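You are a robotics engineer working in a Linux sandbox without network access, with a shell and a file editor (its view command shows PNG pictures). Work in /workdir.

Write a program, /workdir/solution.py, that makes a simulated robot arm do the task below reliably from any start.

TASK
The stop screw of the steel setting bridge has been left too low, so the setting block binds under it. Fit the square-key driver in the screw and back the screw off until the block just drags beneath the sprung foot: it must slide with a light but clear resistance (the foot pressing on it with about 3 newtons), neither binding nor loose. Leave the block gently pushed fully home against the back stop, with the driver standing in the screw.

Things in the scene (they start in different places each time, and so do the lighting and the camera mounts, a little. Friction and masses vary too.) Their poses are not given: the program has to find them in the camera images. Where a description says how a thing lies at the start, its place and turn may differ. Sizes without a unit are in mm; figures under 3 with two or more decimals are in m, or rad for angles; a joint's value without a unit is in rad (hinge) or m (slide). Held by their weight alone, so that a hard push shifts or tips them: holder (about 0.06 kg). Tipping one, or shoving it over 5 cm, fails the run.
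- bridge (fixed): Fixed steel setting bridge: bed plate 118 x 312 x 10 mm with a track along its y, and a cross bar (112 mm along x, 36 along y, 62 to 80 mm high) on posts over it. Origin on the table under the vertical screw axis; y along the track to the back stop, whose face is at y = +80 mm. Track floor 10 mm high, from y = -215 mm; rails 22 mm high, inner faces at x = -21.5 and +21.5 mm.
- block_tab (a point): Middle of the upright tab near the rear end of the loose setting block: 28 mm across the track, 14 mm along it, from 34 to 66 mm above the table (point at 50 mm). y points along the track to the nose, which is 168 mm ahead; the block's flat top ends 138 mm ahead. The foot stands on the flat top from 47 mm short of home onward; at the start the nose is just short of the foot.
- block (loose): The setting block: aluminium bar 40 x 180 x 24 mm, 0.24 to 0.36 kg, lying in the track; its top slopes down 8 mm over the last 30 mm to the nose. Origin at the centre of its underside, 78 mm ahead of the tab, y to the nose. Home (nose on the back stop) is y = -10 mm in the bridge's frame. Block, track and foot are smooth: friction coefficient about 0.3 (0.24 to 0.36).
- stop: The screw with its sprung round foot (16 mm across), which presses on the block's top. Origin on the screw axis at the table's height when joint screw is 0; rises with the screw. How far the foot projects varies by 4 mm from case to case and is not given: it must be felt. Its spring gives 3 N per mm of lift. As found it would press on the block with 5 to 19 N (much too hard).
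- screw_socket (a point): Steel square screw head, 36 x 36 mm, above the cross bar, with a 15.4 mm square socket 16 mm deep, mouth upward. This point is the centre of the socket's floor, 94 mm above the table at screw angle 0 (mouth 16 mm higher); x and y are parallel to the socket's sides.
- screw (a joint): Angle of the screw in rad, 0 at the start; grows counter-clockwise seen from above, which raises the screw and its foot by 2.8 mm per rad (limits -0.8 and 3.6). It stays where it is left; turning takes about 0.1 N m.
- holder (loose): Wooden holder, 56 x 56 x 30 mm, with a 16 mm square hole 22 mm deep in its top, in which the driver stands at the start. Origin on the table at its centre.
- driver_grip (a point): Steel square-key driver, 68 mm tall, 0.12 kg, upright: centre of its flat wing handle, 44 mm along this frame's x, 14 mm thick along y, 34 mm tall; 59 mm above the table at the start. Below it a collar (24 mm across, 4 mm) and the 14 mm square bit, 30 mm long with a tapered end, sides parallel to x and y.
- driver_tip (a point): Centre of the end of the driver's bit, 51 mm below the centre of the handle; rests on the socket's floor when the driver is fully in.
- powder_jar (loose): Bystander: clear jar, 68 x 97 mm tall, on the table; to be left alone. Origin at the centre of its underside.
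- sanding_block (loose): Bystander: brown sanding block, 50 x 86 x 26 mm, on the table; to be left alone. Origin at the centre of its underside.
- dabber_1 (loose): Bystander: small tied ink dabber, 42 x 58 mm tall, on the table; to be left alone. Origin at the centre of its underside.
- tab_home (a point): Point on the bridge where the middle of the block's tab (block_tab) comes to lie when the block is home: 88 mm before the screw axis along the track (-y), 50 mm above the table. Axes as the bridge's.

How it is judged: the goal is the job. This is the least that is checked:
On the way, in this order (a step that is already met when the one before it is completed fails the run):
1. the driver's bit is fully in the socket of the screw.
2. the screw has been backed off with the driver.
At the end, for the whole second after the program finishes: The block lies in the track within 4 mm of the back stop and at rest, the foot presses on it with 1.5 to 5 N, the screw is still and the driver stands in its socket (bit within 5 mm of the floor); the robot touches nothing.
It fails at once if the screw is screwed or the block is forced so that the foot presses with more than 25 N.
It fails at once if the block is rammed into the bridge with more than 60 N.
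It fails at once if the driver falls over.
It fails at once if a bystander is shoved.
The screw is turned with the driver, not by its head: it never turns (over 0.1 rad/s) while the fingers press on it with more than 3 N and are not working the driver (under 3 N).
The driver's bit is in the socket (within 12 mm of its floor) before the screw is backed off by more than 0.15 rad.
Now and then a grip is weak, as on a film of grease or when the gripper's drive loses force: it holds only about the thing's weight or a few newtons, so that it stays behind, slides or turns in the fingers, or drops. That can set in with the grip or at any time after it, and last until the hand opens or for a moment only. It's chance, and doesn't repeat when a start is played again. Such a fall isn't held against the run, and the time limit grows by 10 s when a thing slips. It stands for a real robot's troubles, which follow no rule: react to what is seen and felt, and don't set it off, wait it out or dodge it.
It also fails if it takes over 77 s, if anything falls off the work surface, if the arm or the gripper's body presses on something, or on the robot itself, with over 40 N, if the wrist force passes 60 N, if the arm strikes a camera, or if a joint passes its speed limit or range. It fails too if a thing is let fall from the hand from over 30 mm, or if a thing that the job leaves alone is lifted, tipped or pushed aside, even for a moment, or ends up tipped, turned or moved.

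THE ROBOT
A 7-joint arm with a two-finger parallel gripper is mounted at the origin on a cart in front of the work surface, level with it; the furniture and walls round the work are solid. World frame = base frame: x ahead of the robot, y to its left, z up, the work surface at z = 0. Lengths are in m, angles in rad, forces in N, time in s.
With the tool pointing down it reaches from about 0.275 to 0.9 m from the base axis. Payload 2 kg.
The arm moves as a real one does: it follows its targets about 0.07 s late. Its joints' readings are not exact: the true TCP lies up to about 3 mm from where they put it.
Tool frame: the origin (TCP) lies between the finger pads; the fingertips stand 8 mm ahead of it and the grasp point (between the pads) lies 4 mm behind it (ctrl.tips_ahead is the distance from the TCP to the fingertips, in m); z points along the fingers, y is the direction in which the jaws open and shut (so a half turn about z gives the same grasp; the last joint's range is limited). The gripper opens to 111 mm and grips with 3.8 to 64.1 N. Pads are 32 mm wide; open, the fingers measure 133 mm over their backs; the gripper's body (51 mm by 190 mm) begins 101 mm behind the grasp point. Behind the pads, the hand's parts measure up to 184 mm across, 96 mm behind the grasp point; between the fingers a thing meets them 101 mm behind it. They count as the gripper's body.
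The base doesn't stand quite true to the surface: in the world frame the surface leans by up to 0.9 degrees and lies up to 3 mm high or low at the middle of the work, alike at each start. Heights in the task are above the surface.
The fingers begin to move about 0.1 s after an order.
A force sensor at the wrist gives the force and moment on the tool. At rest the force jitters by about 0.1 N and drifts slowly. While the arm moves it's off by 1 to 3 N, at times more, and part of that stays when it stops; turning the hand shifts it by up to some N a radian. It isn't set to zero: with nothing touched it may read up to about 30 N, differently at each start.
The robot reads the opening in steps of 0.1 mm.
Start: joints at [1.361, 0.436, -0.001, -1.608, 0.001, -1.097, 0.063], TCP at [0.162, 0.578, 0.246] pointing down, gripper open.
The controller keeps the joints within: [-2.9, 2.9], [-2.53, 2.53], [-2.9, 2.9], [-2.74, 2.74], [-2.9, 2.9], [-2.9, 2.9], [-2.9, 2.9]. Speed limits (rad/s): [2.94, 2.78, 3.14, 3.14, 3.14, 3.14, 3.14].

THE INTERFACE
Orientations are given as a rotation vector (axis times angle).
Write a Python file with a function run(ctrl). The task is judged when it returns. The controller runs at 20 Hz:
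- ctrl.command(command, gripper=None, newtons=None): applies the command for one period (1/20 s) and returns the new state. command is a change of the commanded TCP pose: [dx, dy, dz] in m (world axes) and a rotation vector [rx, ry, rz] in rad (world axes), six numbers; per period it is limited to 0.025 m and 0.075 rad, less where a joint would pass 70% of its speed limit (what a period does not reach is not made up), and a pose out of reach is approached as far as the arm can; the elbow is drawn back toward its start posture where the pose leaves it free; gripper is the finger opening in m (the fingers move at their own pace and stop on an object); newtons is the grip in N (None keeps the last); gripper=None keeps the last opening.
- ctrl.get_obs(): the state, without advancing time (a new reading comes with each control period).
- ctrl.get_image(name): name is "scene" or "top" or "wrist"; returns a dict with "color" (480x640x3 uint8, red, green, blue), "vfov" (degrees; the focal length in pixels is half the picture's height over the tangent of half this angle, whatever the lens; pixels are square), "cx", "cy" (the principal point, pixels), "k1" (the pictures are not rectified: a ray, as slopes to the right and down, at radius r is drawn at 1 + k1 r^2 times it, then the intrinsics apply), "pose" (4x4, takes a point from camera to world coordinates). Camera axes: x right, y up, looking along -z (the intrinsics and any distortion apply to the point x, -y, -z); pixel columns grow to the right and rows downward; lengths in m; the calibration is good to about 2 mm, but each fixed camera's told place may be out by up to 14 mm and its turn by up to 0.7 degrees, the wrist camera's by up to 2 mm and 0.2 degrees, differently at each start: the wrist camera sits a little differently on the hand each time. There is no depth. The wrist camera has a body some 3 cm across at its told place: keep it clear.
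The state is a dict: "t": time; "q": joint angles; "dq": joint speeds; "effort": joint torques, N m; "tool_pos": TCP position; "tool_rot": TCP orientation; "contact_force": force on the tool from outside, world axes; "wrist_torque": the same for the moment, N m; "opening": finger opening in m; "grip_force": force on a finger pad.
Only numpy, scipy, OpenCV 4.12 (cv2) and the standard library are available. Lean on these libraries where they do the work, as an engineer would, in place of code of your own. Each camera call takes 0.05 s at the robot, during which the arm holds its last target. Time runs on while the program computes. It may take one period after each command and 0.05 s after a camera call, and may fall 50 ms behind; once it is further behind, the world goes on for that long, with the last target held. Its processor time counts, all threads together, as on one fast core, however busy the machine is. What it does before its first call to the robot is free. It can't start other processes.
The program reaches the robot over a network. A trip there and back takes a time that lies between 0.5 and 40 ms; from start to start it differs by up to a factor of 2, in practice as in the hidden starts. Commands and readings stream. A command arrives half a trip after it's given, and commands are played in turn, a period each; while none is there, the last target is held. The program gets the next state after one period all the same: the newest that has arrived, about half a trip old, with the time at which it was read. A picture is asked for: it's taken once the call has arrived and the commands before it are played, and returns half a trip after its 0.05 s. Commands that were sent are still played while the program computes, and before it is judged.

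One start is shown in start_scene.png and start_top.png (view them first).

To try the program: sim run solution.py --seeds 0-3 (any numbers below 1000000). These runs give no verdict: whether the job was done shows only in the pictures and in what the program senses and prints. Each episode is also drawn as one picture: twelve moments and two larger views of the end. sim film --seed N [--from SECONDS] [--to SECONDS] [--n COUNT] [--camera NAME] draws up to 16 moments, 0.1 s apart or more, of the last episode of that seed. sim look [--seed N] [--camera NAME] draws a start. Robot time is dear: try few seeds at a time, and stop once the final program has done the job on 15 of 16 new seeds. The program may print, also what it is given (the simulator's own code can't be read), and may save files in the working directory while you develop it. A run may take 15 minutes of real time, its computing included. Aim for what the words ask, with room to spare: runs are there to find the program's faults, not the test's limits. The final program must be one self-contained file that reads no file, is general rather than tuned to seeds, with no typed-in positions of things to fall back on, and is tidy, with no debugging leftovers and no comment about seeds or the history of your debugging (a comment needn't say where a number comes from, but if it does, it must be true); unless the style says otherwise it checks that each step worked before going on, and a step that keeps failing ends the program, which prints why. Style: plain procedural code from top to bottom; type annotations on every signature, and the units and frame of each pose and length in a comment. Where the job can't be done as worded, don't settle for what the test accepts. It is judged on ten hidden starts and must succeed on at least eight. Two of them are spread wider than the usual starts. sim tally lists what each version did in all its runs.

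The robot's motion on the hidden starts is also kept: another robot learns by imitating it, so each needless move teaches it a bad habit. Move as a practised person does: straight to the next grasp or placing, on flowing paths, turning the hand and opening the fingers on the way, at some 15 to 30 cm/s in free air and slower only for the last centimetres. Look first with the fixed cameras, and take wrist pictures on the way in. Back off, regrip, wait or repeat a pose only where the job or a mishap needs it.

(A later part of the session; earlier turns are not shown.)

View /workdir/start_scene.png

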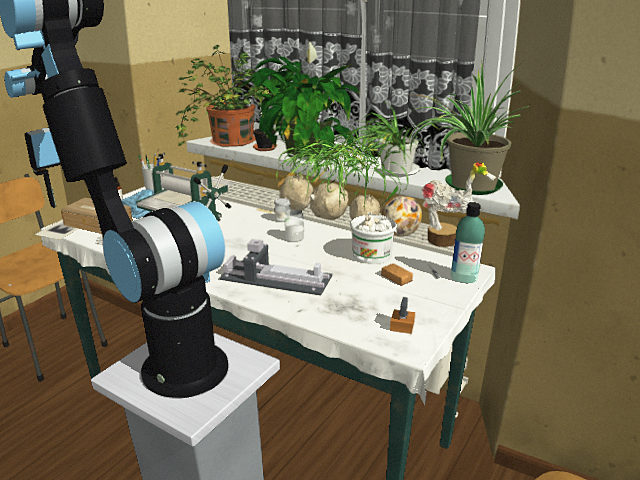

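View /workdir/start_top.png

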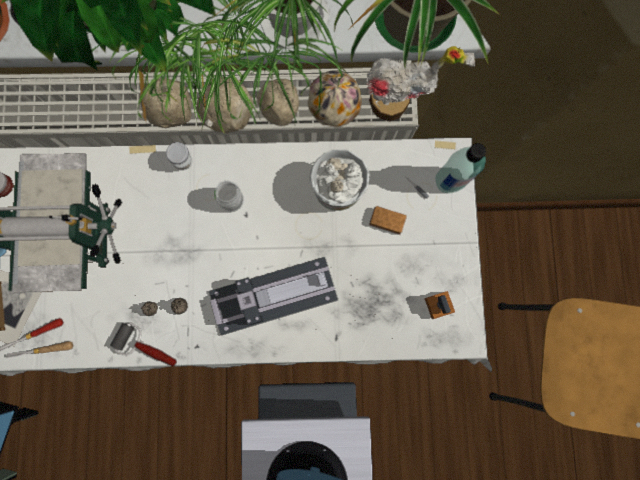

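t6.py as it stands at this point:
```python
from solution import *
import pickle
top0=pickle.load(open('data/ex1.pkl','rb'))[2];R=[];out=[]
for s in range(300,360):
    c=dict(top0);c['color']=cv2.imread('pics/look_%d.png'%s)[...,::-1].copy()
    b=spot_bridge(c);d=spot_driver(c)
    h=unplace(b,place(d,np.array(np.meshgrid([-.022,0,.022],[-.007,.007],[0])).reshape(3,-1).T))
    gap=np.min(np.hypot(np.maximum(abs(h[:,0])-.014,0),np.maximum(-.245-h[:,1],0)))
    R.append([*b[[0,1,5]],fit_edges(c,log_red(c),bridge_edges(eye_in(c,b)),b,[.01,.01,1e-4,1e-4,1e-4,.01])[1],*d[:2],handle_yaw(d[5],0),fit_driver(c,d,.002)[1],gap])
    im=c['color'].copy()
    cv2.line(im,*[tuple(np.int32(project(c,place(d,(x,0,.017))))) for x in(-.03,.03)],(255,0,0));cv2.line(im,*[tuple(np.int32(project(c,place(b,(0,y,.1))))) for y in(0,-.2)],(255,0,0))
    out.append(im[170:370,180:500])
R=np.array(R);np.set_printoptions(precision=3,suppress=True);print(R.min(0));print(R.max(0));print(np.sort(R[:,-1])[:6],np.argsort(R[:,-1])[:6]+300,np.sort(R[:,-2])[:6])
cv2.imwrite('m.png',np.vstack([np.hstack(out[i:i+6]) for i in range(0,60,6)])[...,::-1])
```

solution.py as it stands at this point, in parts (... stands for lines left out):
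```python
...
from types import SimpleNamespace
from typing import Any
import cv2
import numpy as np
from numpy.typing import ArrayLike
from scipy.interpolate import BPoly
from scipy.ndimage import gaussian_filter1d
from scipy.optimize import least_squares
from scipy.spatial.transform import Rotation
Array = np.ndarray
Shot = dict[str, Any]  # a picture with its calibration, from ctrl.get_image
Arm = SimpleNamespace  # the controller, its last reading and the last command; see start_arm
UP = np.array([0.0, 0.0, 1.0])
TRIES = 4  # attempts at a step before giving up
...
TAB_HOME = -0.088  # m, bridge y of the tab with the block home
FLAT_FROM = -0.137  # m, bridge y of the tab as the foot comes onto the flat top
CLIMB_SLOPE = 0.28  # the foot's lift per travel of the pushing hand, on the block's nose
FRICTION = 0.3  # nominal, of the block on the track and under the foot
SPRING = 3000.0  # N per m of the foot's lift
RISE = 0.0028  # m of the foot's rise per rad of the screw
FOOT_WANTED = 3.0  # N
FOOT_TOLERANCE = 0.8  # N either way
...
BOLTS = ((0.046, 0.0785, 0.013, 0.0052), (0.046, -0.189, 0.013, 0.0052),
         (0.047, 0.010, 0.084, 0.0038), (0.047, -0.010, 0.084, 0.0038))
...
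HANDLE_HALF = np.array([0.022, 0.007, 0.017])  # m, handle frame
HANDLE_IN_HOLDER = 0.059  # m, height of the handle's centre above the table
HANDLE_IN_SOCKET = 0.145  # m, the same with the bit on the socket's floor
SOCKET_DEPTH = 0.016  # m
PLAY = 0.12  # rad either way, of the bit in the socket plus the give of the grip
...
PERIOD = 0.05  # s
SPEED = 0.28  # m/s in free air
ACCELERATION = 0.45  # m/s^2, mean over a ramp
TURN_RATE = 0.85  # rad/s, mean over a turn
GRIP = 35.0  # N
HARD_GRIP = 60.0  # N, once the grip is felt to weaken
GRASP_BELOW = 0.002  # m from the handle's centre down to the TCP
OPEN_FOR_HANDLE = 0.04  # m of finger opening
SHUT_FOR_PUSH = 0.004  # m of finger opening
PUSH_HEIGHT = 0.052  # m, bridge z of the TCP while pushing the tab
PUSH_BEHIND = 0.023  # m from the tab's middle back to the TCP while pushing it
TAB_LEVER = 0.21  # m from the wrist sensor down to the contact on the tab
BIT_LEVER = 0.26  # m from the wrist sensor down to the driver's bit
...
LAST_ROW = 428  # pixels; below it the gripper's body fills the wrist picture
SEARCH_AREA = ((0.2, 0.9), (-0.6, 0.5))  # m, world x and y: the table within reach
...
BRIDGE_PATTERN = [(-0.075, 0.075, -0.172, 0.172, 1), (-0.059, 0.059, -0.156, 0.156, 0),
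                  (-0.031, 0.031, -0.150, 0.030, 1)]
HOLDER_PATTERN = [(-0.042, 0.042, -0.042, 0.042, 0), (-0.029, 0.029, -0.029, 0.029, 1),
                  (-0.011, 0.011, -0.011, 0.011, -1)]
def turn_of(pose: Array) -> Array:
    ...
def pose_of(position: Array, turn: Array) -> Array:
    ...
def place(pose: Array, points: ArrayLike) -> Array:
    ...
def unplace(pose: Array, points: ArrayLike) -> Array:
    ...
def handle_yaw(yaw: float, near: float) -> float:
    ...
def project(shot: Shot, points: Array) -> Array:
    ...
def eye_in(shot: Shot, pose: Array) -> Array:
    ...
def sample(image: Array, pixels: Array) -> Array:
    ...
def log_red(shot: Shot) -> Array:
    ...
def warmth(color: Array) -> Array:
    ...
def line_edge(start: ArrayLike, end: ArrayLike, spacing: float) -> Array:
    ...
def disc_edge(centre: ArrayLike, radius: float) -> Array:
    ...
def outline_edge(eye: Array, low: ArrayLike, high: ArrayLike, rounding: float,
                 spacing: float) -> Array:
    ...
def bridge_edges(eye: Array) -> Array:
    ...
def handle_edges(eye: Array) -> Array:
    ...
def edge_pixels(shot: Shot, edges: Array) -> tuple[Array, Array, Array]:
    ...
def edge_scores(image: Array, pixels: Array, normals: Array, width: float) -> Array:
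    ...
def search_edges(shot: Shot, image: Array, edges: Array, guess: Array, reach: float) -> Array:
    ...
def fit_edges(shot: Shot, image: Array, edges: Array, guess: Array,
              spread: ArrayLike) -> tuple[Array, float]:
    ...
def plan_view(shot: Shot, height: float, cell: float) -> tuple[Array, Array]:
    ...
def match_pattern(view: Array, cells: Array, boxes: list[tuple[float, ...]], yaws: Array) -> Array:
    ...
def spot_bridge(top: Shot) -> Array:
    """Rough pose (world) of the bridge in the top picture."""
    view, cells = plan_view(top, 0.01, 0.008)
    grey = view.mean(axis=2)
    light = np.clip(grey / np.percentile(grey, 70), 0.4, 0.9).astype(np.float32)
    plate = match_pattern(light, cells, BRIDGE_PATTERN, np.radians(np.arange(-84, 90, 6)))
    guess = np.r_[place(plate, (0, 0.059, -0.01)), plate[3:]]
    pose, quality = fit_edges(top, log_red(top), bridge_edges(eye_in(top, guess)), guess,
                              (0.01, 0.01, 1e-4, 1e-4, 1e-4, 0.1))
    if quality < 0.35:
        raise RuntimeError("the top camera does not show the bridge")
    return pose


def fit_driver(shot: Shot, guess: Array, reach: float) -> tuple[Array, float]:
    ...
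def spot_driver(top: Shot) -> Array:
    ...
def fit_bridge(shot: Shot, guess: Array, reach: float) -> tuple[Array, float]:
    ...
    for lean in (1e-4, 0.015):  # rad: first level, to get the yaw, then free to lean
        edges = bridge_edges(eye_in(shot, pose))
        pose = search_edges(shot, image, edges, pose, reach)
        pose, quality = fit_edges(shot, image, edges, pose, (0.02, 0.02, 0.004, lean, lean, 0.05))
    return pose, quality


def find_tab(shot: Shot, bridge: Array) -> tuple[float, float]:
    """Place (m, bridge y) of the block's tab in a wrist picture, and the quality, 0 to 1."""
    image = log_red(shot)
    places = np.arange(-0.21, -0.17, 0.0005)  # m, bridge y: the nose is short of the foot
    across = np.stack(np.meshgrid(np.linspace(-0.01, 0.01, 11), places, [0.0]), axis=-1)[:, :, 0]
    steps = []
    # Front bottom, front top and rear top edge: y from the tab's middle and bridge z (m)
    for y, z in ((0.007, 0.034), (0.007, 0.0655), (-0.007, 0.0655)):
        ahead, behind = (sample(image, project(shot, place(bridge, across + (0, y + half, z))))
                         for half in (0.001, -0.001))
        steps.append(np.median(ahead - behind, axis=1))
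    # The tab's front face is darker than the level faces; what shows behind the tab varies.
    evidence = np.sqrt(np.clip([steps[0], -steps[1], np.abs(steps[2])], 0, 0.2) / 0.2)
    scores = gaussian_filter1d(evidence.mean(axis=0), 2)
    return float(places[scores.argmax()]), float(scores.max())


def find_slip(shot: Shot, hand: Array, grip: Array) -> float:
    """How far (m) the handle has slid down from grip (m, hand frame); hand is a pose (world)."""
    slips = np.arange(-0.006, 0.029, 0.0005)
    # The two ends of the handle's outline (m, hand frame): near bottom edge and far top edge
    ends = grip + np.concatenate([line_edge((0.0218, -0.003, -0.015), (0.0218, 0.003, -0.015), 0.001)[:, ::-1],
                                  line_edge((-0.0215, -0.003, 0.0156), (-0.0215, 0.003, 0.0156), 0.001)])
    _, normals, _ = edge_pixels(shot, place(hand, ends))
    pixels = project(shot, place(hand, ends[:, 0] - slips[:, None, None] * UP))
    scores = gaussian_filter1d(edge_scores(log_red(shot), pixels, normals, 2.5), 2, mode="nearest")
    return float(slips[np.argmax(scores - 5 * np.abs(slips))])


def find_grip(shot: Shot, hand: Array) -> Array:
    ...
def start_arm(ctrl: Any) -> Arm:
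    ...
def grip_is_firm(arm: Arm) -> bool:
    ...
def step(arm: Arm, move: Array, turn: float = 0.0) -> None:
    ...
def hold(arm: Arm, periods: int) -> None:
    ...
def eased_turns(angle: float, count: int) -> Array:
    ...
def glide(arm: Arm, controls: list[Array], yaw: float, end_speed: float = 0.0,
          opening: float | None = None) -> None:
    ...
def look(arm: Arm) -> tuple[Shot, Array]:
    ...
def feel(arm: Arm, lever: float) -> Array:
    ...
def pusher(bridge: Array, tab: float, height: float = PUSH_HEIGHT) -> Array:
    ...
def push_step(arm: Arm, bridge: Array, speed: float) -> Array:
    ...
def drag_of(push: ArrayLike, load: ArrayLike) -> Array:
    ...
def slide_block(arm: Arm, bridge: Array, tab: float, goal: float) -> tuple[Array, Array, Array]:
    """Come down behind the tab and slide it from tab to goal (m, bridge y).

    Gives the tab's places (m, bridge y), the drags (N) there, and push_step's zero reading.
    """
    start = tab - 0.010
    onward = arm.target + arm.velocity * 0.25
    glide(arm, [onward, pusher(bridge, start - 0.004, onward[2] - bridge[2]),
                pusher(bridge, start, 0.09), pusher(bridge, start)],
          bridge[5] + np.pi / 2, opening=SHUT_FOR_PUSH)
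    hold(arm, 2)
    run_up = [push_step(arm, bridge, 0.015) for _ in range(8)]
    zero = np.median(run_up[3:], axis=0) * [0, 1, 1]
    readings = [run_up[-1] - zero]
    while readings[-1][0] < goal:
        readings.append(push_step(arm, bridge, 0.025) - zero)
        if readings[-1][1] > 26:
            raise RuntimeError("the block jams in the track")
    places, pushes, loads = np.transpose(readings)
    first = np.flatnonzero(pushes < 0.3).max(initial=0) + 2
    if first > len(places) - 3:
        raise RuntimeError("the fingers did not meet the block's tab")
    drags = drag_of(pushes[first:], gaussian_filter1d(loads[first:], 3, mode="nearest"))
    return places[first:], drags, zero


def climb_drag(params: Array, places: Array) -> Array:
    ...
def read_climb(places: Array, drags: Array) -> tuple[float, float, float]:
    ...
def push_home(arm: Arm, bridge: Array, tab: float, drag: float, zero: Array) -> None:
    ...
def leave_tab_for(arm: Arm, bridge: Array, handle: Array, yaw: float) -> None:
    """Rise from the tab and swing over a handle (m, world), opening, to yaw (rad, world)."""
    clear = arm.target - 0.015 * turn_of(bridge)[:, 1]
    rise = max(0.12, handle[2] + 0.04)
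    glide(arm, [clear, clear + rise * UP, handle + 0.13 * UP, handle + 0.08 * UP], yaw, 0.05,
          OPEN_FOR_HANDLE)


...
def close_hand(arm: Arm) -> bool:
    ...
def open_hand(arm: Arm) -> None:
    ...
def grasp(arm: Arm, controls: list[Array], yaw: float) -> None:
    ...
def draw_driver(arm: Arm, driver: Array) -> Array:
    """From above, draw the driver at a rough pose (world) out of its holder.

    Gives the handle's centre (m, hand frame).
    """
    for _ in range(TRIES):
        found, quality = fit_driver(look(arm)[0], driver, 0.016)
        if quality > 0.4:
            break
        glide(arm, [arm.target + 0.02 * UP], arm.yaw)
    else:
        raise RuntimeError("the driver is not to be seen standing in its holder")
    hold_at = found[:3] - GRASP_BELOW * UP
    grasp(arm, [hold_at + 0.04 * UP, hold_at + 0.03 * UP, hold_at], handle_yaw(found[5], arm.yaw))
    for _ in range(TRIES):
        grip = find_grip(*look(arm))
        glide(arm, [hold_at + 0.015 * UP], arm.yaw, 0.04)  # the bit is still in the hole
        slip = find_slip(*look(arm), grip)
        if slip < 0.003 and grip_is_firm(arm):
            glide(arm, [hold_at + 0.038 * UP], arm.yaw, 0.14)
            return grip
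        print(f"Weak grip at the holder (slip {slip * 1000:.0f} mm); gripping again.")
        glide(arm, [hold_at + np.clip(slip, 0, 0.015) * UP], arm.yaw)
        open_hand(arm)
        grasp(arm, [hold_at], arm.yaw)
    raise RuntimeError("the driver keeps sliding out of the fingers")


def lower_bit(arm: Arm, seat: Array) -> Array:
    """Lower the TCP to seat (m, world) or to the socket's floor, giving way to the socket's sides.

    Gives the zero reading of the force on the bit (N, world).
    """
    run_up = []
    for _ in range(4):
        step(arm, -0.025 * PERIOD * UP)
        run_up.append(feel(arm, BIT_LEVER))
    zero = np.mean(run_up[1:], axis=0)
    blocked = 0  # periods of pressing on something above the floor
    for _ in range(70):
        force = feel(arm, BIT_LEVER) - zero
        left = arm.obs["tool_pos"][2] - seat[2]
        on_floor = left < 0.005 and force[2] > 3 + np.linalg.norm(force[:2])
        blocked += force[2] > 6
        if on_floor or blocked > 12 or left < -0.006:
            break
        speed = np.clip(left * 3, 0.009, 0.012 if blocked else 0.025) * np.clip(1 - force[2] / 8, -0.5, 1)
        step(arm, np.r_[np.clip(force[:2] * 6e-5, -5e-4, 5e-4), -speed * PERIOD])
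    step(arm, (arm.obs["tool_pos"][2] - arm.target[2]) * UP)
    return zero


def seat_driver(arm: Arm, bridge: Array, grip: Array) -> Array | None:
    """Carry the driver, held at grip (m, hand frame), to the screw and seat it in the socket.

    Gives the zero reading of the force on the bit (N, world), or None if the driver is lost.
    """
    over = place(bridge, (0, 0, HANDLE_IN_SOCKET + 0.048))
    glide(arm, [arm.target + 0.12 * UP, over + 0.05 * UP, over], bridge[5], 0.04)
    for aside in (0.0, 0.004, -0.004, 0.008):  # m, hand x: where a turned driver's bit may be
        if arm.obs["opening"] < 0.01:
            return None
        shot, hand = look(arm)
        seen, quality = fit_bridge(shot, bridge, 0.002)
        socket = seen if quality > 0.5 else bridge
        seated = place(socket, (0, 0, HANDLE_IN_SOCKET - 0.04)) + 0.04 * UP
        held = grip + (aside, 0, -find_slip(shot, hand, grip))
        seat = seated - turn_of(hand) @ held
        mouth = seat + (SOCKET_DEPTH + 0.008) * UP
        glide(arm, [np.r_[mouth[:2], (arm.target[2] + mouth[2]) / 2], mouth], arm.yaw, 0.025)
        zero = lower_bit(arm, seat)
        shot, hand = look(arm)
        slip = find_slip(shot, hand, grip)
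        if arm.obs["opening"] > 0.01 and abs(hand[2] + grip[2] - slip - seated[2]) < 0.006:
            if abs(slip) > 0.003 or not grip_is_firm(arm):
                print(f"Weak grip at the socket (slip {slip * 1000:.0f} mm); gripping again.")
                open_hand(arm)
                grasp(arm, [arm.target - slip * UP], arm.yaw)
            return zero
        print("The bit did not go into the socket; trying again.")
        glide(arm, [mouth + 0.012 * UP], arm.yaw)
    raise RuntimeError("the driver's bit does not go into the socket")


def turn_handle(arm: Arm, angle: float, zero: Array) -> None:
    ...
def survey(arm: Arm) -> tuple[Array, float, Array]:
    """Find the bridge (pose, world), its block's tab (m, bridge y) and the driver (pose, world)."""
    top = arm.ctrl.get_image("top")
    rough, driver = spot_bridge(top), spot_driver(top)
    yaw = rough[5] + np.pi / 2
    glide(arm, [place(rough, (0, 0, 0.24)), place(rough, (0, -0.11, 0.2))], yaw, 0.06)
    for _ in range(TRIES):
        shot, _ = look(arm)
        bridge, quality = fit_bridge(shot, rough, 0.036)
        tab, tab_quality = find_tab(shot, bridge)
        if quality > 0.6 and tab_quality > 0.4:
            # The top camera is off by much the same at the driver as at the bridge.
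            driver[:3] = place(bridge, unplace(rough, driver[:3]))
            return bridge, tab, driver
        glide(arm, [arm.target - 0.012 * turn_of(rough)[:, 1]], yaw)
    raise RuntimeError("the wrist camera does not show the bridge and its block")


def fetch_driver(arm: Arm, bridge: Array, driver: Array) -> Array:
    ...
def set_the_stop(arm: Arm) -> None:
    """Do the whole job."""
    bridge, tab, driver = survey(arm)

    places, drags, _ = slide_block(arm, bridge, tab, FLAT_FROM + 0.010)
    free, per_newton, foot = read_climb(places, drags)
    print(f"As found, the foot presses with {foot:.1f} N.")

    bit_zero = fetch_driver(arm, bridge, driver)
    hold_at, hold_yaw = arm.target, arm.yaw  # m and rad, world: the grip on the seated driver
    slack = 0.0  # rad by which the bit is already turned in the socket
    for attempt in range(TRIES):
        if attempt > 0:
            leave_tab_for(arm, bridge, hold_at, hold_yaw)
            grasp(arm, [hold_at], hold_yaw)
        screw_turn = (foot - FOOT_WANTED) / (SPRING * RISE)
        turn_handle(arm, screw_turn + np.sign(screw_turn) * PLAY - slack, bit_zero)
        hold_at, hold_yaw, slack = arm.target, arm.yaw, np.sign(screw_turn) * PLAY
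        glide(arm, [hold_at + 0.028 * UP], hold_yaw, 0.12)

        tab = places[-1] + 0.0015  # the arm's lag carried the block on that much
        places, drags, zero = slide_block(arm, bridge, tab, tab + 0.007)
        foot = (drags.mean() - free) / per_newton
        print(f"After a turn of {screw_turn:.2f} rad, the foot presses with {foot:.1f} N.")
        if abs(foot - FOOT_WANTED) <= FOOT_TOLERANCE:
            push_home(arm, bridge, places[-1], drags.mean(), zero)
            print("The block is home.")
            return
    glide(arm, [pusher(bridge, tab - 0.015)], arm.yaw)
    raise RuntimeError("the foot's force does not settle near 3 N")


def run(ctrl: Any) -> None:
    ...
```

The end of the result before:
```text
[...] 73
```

```bash
cd /workdir; sed -i 's/range(300,360)/range(13,73)/; s/+300/+13/' t6.py; python3 t6.py
```

View /workdir/m.png

```text
[ 0.431 -0.051 -0.299  0.738  0.342 -0.408 -0.757  0.458  0.019]
[ 0.629  0.24   0.319  0.973  0.651 -0.181  0.597  1.     0.378]
[0.019 0.049 0.064 0.068 0.07  0.077] [56 18 48 37 22 53] [0.458 0.535 0.549 0.62  0.648 0.648]
```

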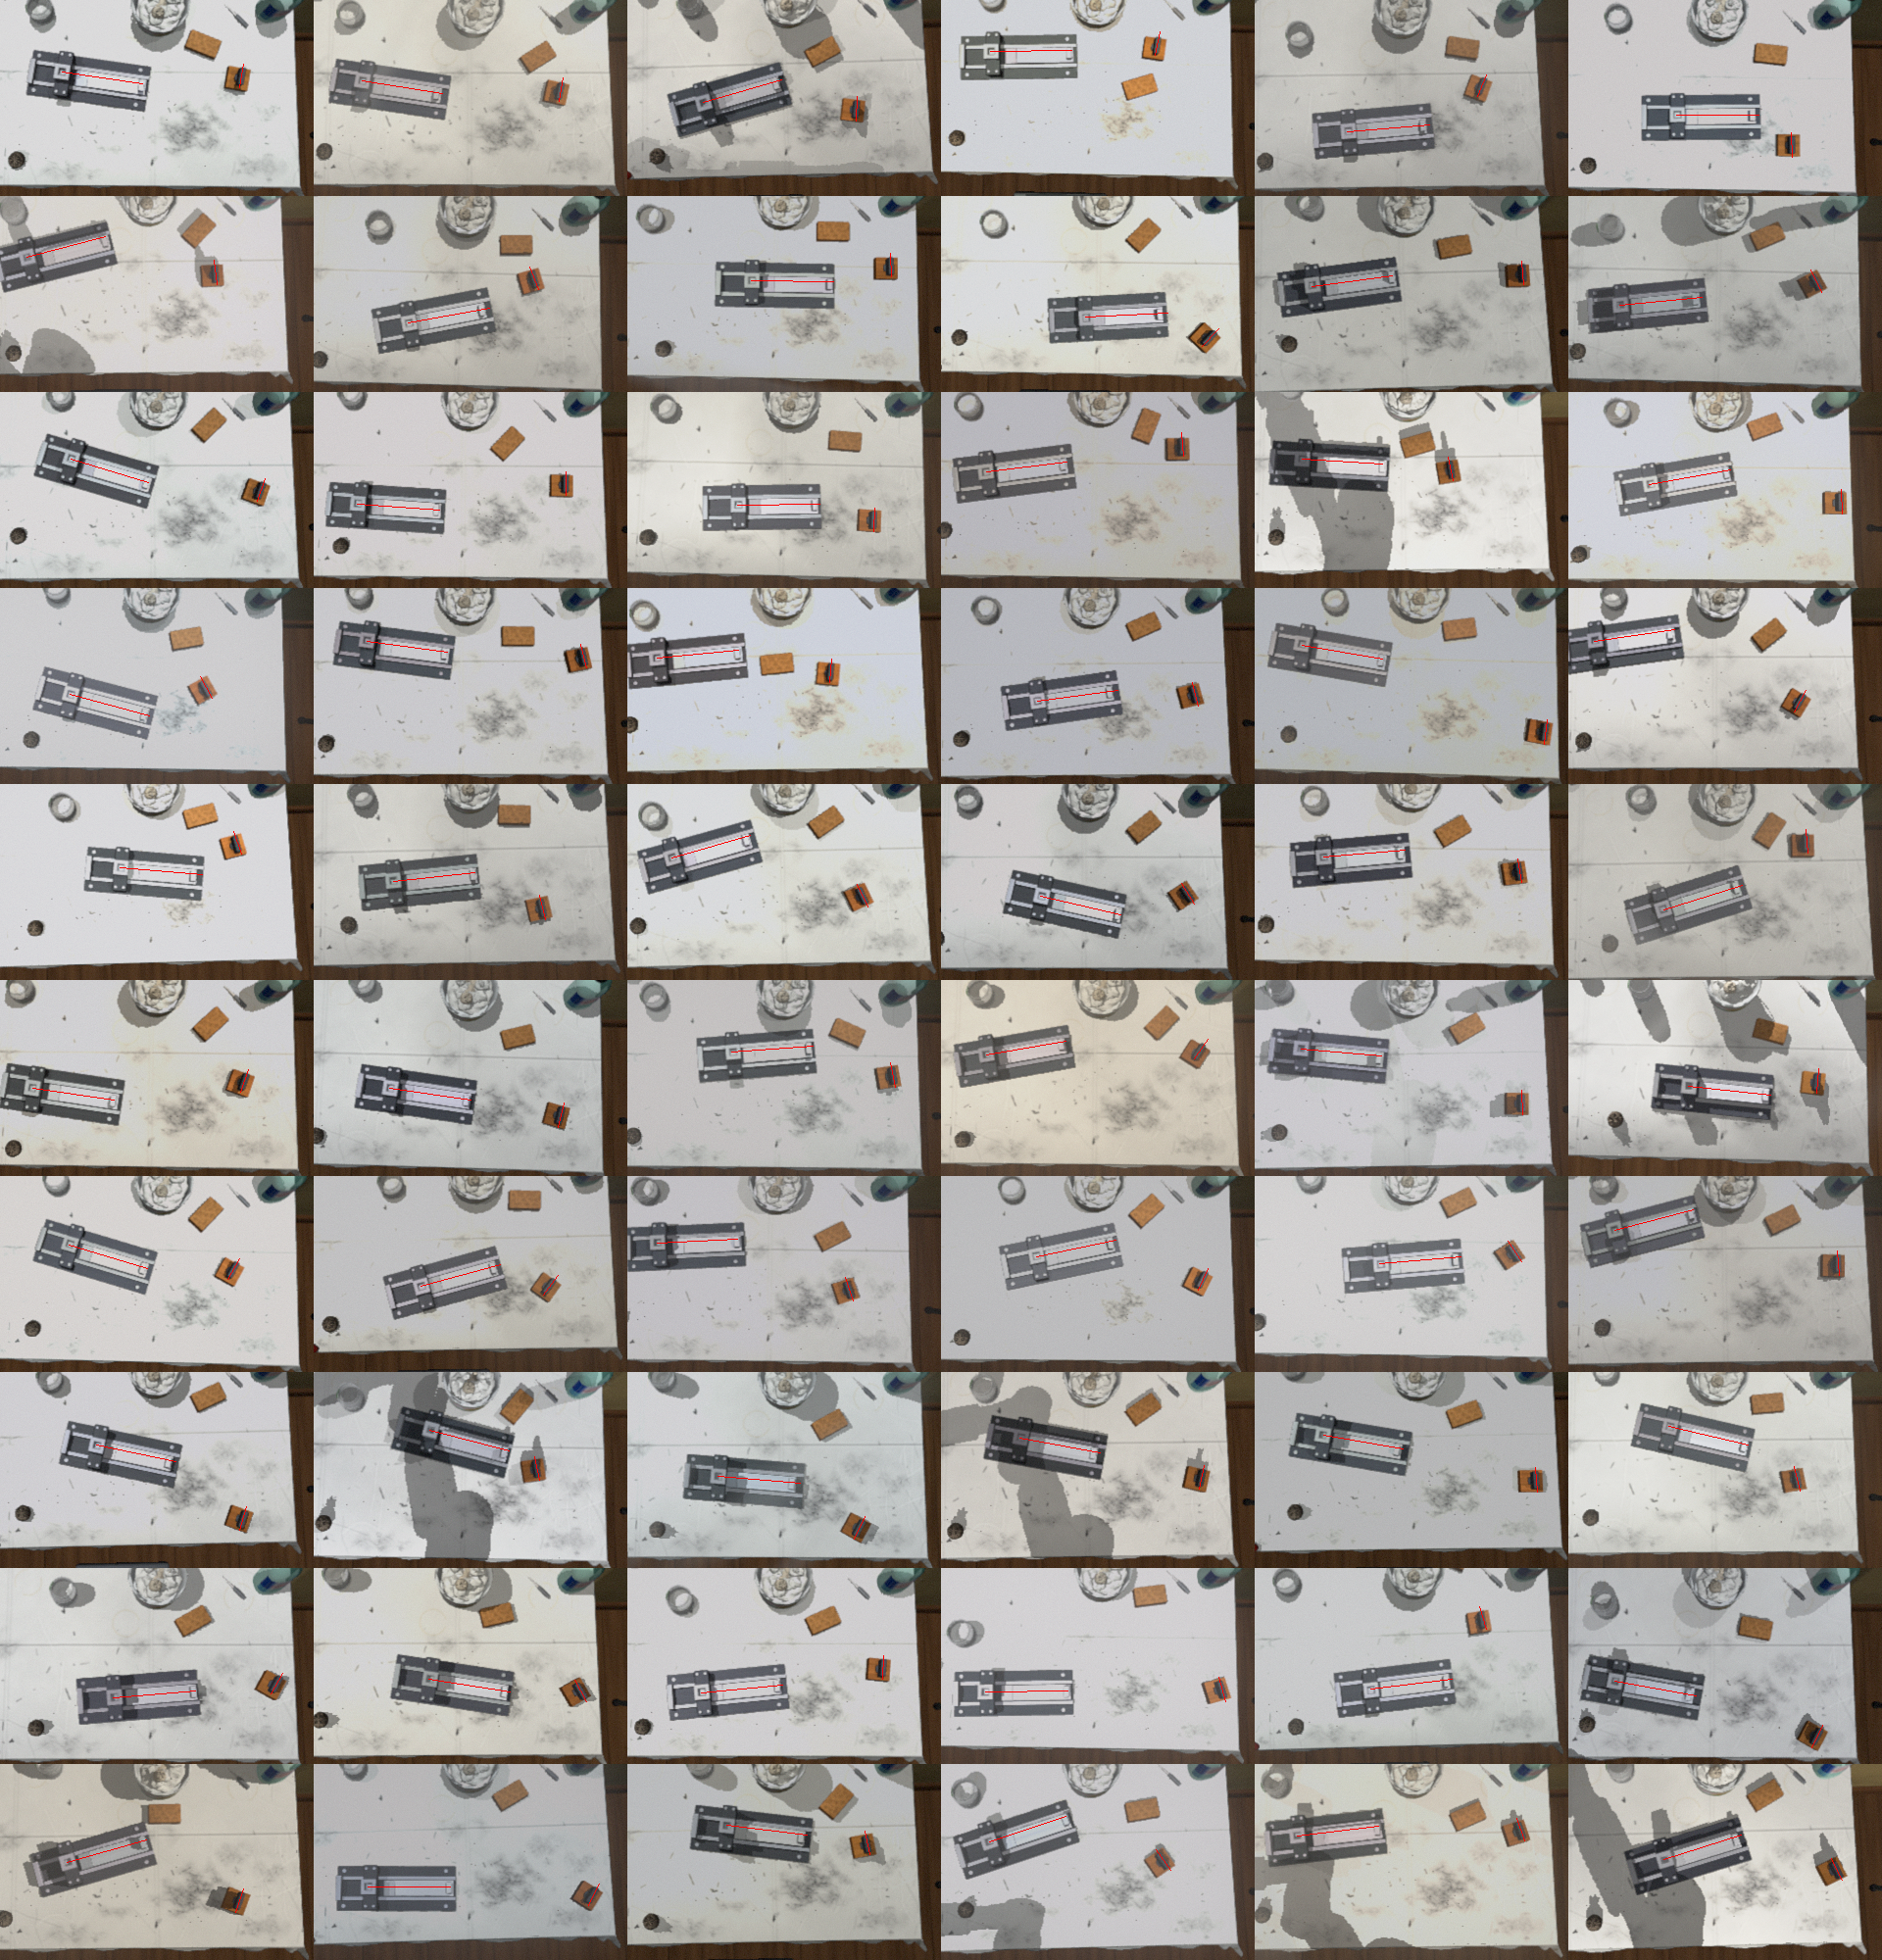

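```bash
cd /workdir; python3 - <<'E'
s=open('solution.py').read()
def rep(a,b):
    global s
    assert s.count(a)==1,a
    s=s.replace(a,b)
rep('''    # The tab's front face is darker than the level faces; what shows behind the tab varies.
    evidence = np.sqrt(np.clip([steps[0], -steps[1], np.abs(steps[2])], 0, 0.2) / 0.2)
    scores = gaussian_filter1d(evidence.mean(axis=0), 2)
    return float(places[scores.argmax()]), float(scores.max())
''','''    # The tab's front face is darker or brighter than both level faces; the background varies.
    signed = [[sign * steps[0], -sign * steps[1], np.abs(steps[2])] for sign in (1, -1)]
    evidence = np.sqrt(np.clip(signed, 0, 0.2) / 0.2).mean(axis=1)
    scores = gaussian_filter1d(evidence, 2).max(axis=0)
    best = places[scores.argmax()]
    if scores.max() < 0.1 + scores[places < best - 0.006].max(initial=0.4):
        return float(places[0])
    return float(best)
''')
rep('''def find_tab(shot: Shot, bridge: Array) -> tuple[float, float]:
    """Place (m, bridge y) of the block's tab in a wrist picture, and the quality, 0 to 1."""
''','''def find_tab(shot: Shot, bridge: Array) -> float:
    """Place (m, bridge y) of the block's tab in a wrist picture.

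    If the picture is unclear it gives the track's rear end, so that the tab is found by touch.
    """
''')
rep("np.arange(-0.21, -0.17, 0.0005)  # m, bridge y: the nose is short of the foot","np.arange(-0.203, -0.175, 0.0005)  # m, bridge y: from the track's end to the foot")
rep('''        tab, tab_quality = find_tab(shot, bridge)
        if quality > 0.6 and tab_quality > 0.4:
''','''        if quality > 0.6:
''')
rep("return bridge, tab, driver","return bridge, find_tab(shot, bridge), driver")
rep("does not show the bridge and its block","does not show the bridge")
rep('''    ends = grip + np.concatenate([line_edge((0.0218, -0.003, -0.015), (0.0218, 0.003, -0.015), 0.001)[:, ::-1],
                                  line_edge((-0.0215, -0.003, 0.0156), (-0.0215, 0.003, 0.0156), 0.001)])
''','''    near = line_edge((0.0218, 0.003, -0.015), (0.0218, -0.003, -0.015), 0.001)
    far = line_edge((-0.0215, -0.003, 0.0156), (-0.0215, 0.003, 0.0156), 0.001)
    ends = grip + np.concatenate([near, far])
''')
rep("(m, hand frame): near bottom","(m, handle frame): near bottom")
rep('''        speed = np.clip(left * 3, 0.009, 0.012 if blocked else 0.025) * np.clip(1 - force[2] / 8, -0.5, 1)
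''','''        speed = np.clip(left * 3, 0.009, 0.012 if blocked else 0.025)
        speed *= np.clip(1 - force[2] / 8, -0.5, 1)
''')
rep('''    over = place(bridge, (0, 0, HANDLE_IN_SOCKET + 0.048))
''','''    over = place(bridge, (0, 0, HANDLE_IN_SOCKET + 0.048))  # m, world: TCP for a look at the socket
''')
rep('''        seated = place(socket, (0, 0, HANDLE_IN_SOCKET - 0.04)) + 0.04 * UP
        held = grip + (aside, 0, -find_slip(shot, hand, grip))
        seat = seated - turn_of(hand) @ held
        mouth = seat + (SOCKET_DEPTH + 0.008) * UP
''','''        # m, world: the handle when seated, the TCP then, and the TCP with the bit just outside
        seated = place(socket, (0, 0, HANDLE_IN_SOCKET - 0.04)) + 0.04 * UP
        seat = seated - turn_of(hand) @ (grip + (aside, 0, -find_slip(shot, hand, grip)))
        mouth = seat + (SOCKET_DEPTH + 0.008) * UP
''')
rep("    hold_at = found[:3] - GRASP_BELOW * UP\n","    hold_at = found[:3] - GRASP_BELOW * UP  # m, world: TCP for the grasp\n")
rep("    start = tab - 0.010\n    onward = arm.target + arm.velocity * 0.25\n","    start = tab - 0.010  # m, bridge y: leaves a free run-up to zero the sensor on\n    onward = arm.target + arm.velocity * 0.25  # m, world: carries on the present motion\n")
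rep("    clear = arm.target - 0.015 * turn_of(bridge)[:, 1]\n    rise = max(0.12, handle[2] + 0.04)\n","    clear = arm.target - 0.015 * turn_of(bridge)[:, 1]  # m, world\n    rise = max(0.12, handle[2] + 0.04)  # m\n")
rep("        left = arm.obs[\"tool_pos\"][2] - seat[2]\n","        left = arm.obs[\"tool_pos\"][2] - seat[2]  # m still to go down\n")
rep("# the arm's lag carried the block on that much","# m, bridge y: the arm's lag carried the block on a little")
open('solution.py','w').write(s)
E
cat > t7.py <<'E'
from solution import *
import pickle,glob
for f in sorted(glob.glob('data/r*.pkl')):
    log,pics=pickle.load(open(f,'rb'));i=[p['name'] for p in pics].index('top');sh=[p for p in pics[1:] if p['name']=='wrist' and p['obs']['t']>1][0]
    b,q=fit_bridge(sh,spot_bridge(pics[i]),.036)
    k=[o for o in log if o['grip_force']>0][0]
    inv=dict(sh);inv['color']=np.clip(4000/(sh['color']+10.)-10,0,255).astype('u1')
    print(f,'q %.2f tab %.4f inverted %.4f felt %.4f'%(q,find_tab(sh,b),find_tab(inv,b),unplace(b,k['tool_pos'])[1]+.023))
E
python3 t7.py; sed -n '/^# -* the block/,$p' solution.py
```

```text
data/r106931.pkl q 0.90 tab -0.1830 inverted -0.1830 felt -0.1815
data/r158959.pkl q 0.91 tab -0.1920 inverted -0.1920 felt -0.1922
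data/r21227.pkl q 0.92 tab -0.1915 inverted -0.1915 felt -0.1912
data/r2198.pkl q 0.90 tab -0.1915 inverted -0.1915 felt -0.1916
data/r32377.pkl q 0.93 tab -0.1825 inverted -0.1825 felt -0.1838
data/r32596.pkl q 0.90 tab -0.1920 inverted -0.1920 felt -0.1936
data/r38146.pkl q 0.88 tab -0.1835 inverted -0.1835 felt -0.1836
data/r44944.pkl q 0.90 tab -0.1955 inverted -0.1955 felt -0.1954
data/r5226.pkl q 0.93 tab -0.1860 inverted -0.1860 felt -0.1849
data/r53485.pkl q 0.93 tab -0.1940 inverted -0.1940 felt -0.1953
data/r64382.pkl q 0.89 tab -0.1910 inverted -0.1910 felt -0.1913
data/r70221.pkl q 0.92 tab -0.1835 inverted -0.1835 felt -0.1826
data/r71784.pkl q 0.93 tab -0.1830 inverted -0.1830 felt -0.1843
data/r72933.pkl q 0.88 tab -0.1875 inverted -0.1875 felt -0.1877
data/r88193.pkl q 0.91 tab -0.1890 inverted -0.1885 felt -0.1892
# ---------------------------------------------------------------- the block


def pusher(bridge: Array, tab: float, height: float = PUSH_HEIGHT) -> Array:
    """TCP (m, world) for pushing the tab at tab (m, bridge y), at a height (m, bridge z)."""
    return place(bridge, (0, tab - PUSH_BEHIND, height))


def push_step(arm: Arm, bridge: Array, speed: float) -> Array:
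    """Push for a period at speed (m/s). Gives the tab's place (m, bridge y), push and load (N)."""
    along = turn_of(bridge)[:, 1]
    step(arm, along * speed * PERIOD)
    force = feel(arm, TAB_LEVER)
    return np.array([unplace(bridge, arm.obs["tool_pos"])[1] + PUSH_BEHIND, -force @ along, force[2]])


def drag_of(push: ArrayLike, load: ArrayLike) -> Array:
    """The block's own drag (N): the push less what the fingers' downward load adds to it."""
    return push - FRICTION * np.clip(load, -np.abs(push), np.abs(push))


def slide_block(arm: Arm, bridge: Array, tab: float, goal: float) -> tuple[Array, Array, Array]:
    """Come down behind the tab and slide it from tab to goal (m, bridge y).

    Gives the tab's places (m, bridge y), the drags (N) there, and push_step's zero reading.
    """
    start = tab - 0.010  # m, bridge y: leaves a free run-up to zero the sensor on
    onward = arm.target + arm.velocity * 0.25  # m, world: carries on the present motion
    glide(arm, [onward, pusher(bridge, start - 0.004, onward[2] - bridge[2]),
                pusher(bridge, start, 0.09), pusher(bridge, start)],
          bridge[5] + np.pi / 2, opening=SHUT_FOR_PUSH)
    hold(arm, 2)
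    run_up = [push_step(arm, bridge, 0.015) for _ in range(8)]
    zero = np.median(run_up[3:], axis=0) * [0, 1, 1]
    readings = [run_up[-1] - zero]
    while readings[-1][0] < goal:
        readings.append(push_step(arm, bridge, 0.025) - zero)
        if readings[-1][1] > 26:
            raise RuntimeError("the block jams in the track")
    places, pushes, loads = np.transpose(readings)
    first = np.flatnonzero(pushes < 0.3).max(initial=0) + 2
    if first > len(places) - 3:
        raise RuntimeError("the fingers did not meet the block's tab")
    drags = drag_of(pushes[first:], gaussian_filter1d(loads[first:], 3, mode="nearest"))
    return places[first:], drags, zero


def climb_drag(params: Array, places: Array) -> Array:
    """Drag (N) with the tab at places (m, bridge y) as the foot climbs the block's nose.

    params: drag without the foot (N), drag per N of the foot, the foot's force on the flat
    top (N), and the tab's place (m, bridge y) as the foot gets there.
    """
    free, per_newton, foot, top = params
    crest = 0.0036  # m of travel over which the round foot passes from the slope to the flat
    wedging = 0.18  # further drag per N of the foot on the slope
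    short = np.maximum(top - places, 0)
    steepness = np.minimum(short / crest, 1)
    drop = (short - crest * steepness * (1 - steepness / 2)) * CLIMB_SLOPE
    return free + np.maximum(foot - SPRING * drop, 0) * (per_newton + wedging * steepness)


def read_climb(places: Array, drags: Array) -> tuple[float, float, float]:
    """Drag without the foot (N), drag per N of the foot and the foot's force (N), from a climb."""
    free = np.clip(np.median(drags[:4]), 0.5, 1.4)
    guess = [free, 2 * FRICTION, np.clip((drags[-1] - free) / (2 * FRICTION), 4, 22), FLAT_FROM]
    fit = least_squares(lambda params: climb_drag(params, places) - drags, guess,
                        bounds=([0.4, 0.45, 0, FLAT_FROM - 0.008], [1.5, 0.78, 25, FLAT_FROM + 0.008]),
                        x_scale=[1, 0.1, 1, 0.001], loss="soft_l1", f_scale=0.2)
    if np.median(np.abs(fit.fun)) > 0.6 or fit.x[2] < FOOT_WANTED:
        raise RuntimeError("the block's drag does not feel like the foot climbing onto it")
    return fit.x[0], fit.x[1], fit.x[2]


def push_home(arm: Arm, bridge: Array, tab: float, drag: float, zero: Array) -> None:
    """Push on from tab (m, bridge y) until the back stop adds to the drag (N), and leave it."""
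    extra, home = 0.0, False
    while not home and extra < 12 and tab < TAB_HOME + 0.006:
        speed = np.clip((TAB_HOME - 0.003 - tab) * 3, 0.007, 0.04)
        tab, push, load = push_step(arm, bridge, speed) - zero
        extra = drag_of(push, load) - drag
        home = extra > 3 and tab > TAB_HOME - 0.005
    glide(arm, [pusher(bridge, tab - 0.015), pusher(bridge, tab - 0.02, 0.09)], arm.yaw)
    if not home:
        raise RuntimeError("the block does not meet the back stop where it should")


def leave_tab_for(arm: Arm, bridge: Array, handle: Array, yaw: float) -> None:
    """Rise from the tab and swing over a handle (m, world), opening, to yaw (rad, world)."""
    clear = arm.target - 0.015 * turn_of(bridge)[:, 1]  # m, world
    rise = max(0.12, handle[2] + 0.04)  # m
    glide(arm, [clear, clear + rise * UP, handle + 0.13 * UP, handle + 0.08 * UP], yaw, 0.05,
          OPEN_FOR_HANDLE)


# ---------------------------------------------------------------- the driver


def close_hand(arm: Arm) -> bool:
    """Close the fingers on the handle; whether the grip is firm."""
    arm.opening, arm.newtons, arm.holding = 0.0, GRIP, False
    for _ in range(12):
        hold(arm, 1)
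        if grip_is_firm(arm):
            arm.holding = True
            break
    return arm.holding


def open_hand(arm: Arm) -> None:
    """Open the fingers until they are clear of the handle."""
    arm.opening, arm.newtons, arm.holding = OPEN_FOR_HANDLE, GRIP, False
    for _ in range(20):
        hold(arm, 1)
        if arm.obs["opening"] > 0.024:
            return
    raise RuntimeError("the fingers do not open")


def grasp(arm: Arm, controls: list[Array], yaw: float) -> None:
    """Glide through controls (m, world) to yaw (rad, world) and take a firm grip of the handle."""
    glide(arm, controls, yaw)
    for _ in range(TRIES):
        if close_hand(arm):
            return
        print("Weak grip on closing; gripping again.")
        open_hand(arm)
    raise RuntimeError("no firm grip on the driver's handle")


def draw_driver(arm: Arm, driver: Array) -> Array:
    """From above, draw the driver at a rough pose (world) out of its holder.

    Gives the handle's centre (m, hand frame).
    """
    for _ in range(TRIES):
        found, quality = fit_driver(look(arm)[0], driver, 0.016)
        if quality > 0.4:
            break
        glide(arm, [arm.target + 0.02 * UP], arm.yaw)
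    else:
        raise RuntimeError("the driver is not to be seen standing in its holder")
    hold_at = found[:3] - GRASP_BELOW * UP  # m, world: TCP for the grasp
    grasp(arm, [hold_at + 0.04 * UP, hold_at + 0.03 * UP, hold_at], handle_yaw(found[5], arm.yaw))
    for _ in range(TRIES):
        grip = find_grip(*look(arm))
        glide(arm, [hold_at + 0.015 * UP], arm.yaw, 0.04)  # the bit is still in the hole
        slip = find_slip(*look(arm), grip)
        if slip < 0.003 and grip_is_firm(arm):
            glide(arm, [hold_at + 0.038 * UP], arm.yaw, 0.14)
            return grip
        print(f"Weak grip at the holder (slip {slip * 1000:.0f} mm); gripping again.")
        glide(arm, [hold_at + np.clip(slip, 0, 0.015) * UP], arm.yaw)
        open_hand(arm)
        grasp(arm, [hold_at], arm.yaw)
    raise RuntimeError("the driver keeps sliding out of the fingers")


def lower_bit(arm: Arm, seat: Array) -> Array:
    """Lower the TCP to seat (m, world) or to the socket's floor, giving way to the socket's sides.

    Gives the zero reading of the force on the bit (N, world).
    """
    run_up = []
    for _ in range(4):
        step(arm, -0.025 * PERIOD * UP)
        run_up.append(feel(arm, BIT_LEVER))
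    zero = np.mean(run_up[1:], axis=0)
    blocked = 0  # periods of pressing on something above the floor
    for _ in range(70):
        force = feel(arm, BIT_LEVER) - zero
        left = arm.obs["tool_pos"][2] - seat[2]  # m still to go down
        on_floor = left < 0.005 and force[2] > 3 + np.linalg.norm(force[:2])
        blocked += force[2] > 6
        if on_floor or blocked > 12 or left < -0.006:
            break
        speed = np.clip(left * 3, 0.009, 0.012 if blocked else 0.025)
        speed *= np.clip(1 - force[2] / 8, -0.5, 1)
        step(arm, np.r_[np.clip(force[:2] * 6e-5, -5e-4, 5e-4), -speed * PERIOD])
    step(arm, (arm.obs["tool_pos"][2] - arm.target[2]) * UP)
    return zero


def seat_driver(arm: Arm, bridge: Array, grip: Array) -> Array | None:
    """Carry the driver, held at grip (m, hand frame), to the screw and seat it in the socket.

    Gives the zero reading of the force on the bit (N, world), or None if the driver is lost.
    """
    over = place(bridge, (0, 0, HANDLE_IN_SOCKET + 0.048))  # m, world: TCP for a look at the socket
    glide(arm, [arm.target + 0.12 * UP, over + 0.05 * UP, over], bridge[5], 0.04)
    for aside in (0.0, 0.004, -0.004, 0.008):  # m, hand x: where a turned driver's bit may be
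        if arm.obs["opening"] < 0.01:
            return None
        shot, hand = look(arm)
        seen, quality = fit_bridge(shot, bridge, 0.002)
        socket = seen if quality > 0.5 else bridge
        # m, world: the handle when seated, the TCP then, and the TCP with the bit just outside
        seated = place(socket, (0, 0, HANDLE_IN_SOCKET - 0.04)) + 0.04 * UP
        seat = seated - turn_of(hand) @ (grip + (aside, 0, -find_slip(shot, hand, grip)))
        mouth = seat + (SOCKET_DEPTH + 0.008) * UP
        glide(arm, [np.r_[mouth[:2], (arm.target[2] + mouth[2]) / 2], mouth], arm.yaw, 0.025)
        zero = lower_bit(arm, seat)
        shot, hand = look(arm)
        slip = find_slip(shot, hand, grip)
        if arm.obs["opening"] > 0.01 and abs(hand[2] + grip[2] - slip - seated[2]) < 0.006:
            if abs(slip) > 0.003 or not grip_is_firm(arm):
                print(f"Weak grip at the socket (slip {slip * 1000:.0f} mm); gripping again.")
                open_hand(arm)
                grasp(arm, [arm.target - slip * UP], arm.yaw)
            return zero
        print("The bit did not go into the socket; trying again.")
        glide(arm, [mouth + 0.012 * UP], arm.yaw)
    raise RuntimeError("the driver's bit does not go into the socket")


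def turn_handle(arm: Arm, angle: float, zero: Array) -> None:
    """Turn the seated driver by angle (rad, counter-clockwise), following the screw, and let go.

    zero is the reading of the force on the bit (N, world) with nothing touched.
    """
    goal = arm.yaw + angle
    for _ in range(TRIES):
        left = goal - arm.yaw
        for turn in eased_turns(left, int(abs(left) / TURN_RATE / PERIOD) + 4):
            force = feel(arm, BIT_LEVER) - zero - 1.5 * UP
            give = np.clip(force * [5e-5, 5e-5, 1.2e-5], -4e-4, 4e-4)
            step(arm, give + RISE * turn * UP, turn)
            if not grip_is_firm(arm):
                break
        hold(arm, 2)
        done = grip_is_firm(arm) and abs(goal - arm.yaw) < 1e-6
        open_hand(arm)
        if done:
            return
        print("Weak grip while turning; gripping again.")
        grasp(arm, [arm.target], arm.yaw)
    raise RuntimeError("the grip keeps giving way on the driver's handle")


# ---------------------------------------------------------------- the job


def survey(arm: Arm) -> tuple[Array, float, Array]:
    """Find the bridge (pose, world), its block's tab (m, bridge y) and the driver (pose, world)."""
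    top = arm.ctrl.get_image("top")
    rough, driver = spot_bridge(top), spot_driver(top)
    yaw = rough[5] + np.pi / 2
    glide(arm, [place(rough, (0, 0, 0.24)), place(rough, (0, -0.11, 0.2))], yaw, 0.06)
    for _ in range(TRIES):
        shot, _ = look(arm)
        bridge, quality = fit_bridge(shot, rough, 0.036)
        if quality > 0.6:
            # The top camera is off by much the same at the driver as at the bridge.
            driver[:3] = place(bridge, unplace(rough, driver[:3]))
            return bridge, find_tab(shot, bridge), driver
        glide(arm, [arm.target - 0.012 * turn_of(rough)[:, 1]], yaw)
    raise RuntimeError("the wrist camera does not show the bridge")


def fetch_driver(arm: Arm, bridge: Array, driver: Array) -> Array:
    """Fetch the driver (rough pose, world) and seat it. Gives the bit's zero reading (N, world)."""
    yaw = handle_yaw(driver[5], bridge[5])
    leave_tab_for(arm, bridge, driver[:3], yaw)
    for _ in range(TRIES):
        zero = seat_driver(arm, bridge, draw_driver(arm, driver))
        if zero is not None:
            return zero
        print("The driver is gone from the fingers; looking for it in the holder.")
        open_hand(arm)
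        glide(arm, [driver[:3] + 0.16 * UP, driver[:3] + 0.08 * UP], yaw, 0.05)
    raise RuntimeError("the driver keeps dropping from the fingers")


def set_the_stop(arm: Arm) -> None:
    """Do the whole job."""
    bridge, tab, driver = survey(arm)

    places, drags, _ = slide_block(arm, bridge, tab, FLAT_FROM + 0.010)
    free, per_newton, foot = read_climb(places, drags)
    print(f"As found, the foot presses with {foot:.1f} N.")

    bit_zero = fetch_driver(arm, bridge, driver)
    hold_at, hold_yaw = arm.target, arm.yaw  # m and rad, world: the grip on the seated driver
    slack = 0.0  # rad by which the bit is already turned in the socket
    for attempt in range(TRIES):
        if attempt > 0:
            leave_tab_for(arm, bridge, hold_at, hold_yaw)
            grasp(arm, [hold_at], hold_yaw)
        screw_turn = (foot - FOOT_WANTED) / (SPRING * RISE)
        turn_handle(arm, screw_turn + np.sign(screw_turn) * PLAY - slack, bit_zero)
        hold_at, hold_yaw, slack = arm.target, arm.yaw, np.sign(screw_turn) * PLAY
        glide(arm, [hold_at + 0.028 * UP], hold_yaw, 0.12)

        tab = places[-1] + 0.0015  # m, bridge y: the arm's lag carried the block on a little
        places, drags, zero = slide_block(arm, bridge, tab, tab + 0.007)
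        foot = (drags.mean() - free) / per_newton
        print(f"After a turn of {screw_turn:.2f} rad, the foot presses with {foot:.1f} N.")
        if abs(foot - FOOT_WANTED) <= FOOT_TOLERANCE:
            push_home(arm, bridge, places[-1], drags.mean(), zero)
            print("The block is home.")
            return
    glide(arm, [pusher(bridge, tab - 0.015)], arm.yaw)
    raise RuntimeError("the foot's force does not settle near 3 N")


def run(ctrl: Any) -> None:
    """Do the job, or say why it had to stop."""
    try:
        set_the_stop(start_arm(ctrl))
    except RuntimeError as reason:
        print(f"Stopped: {reason}.")
```

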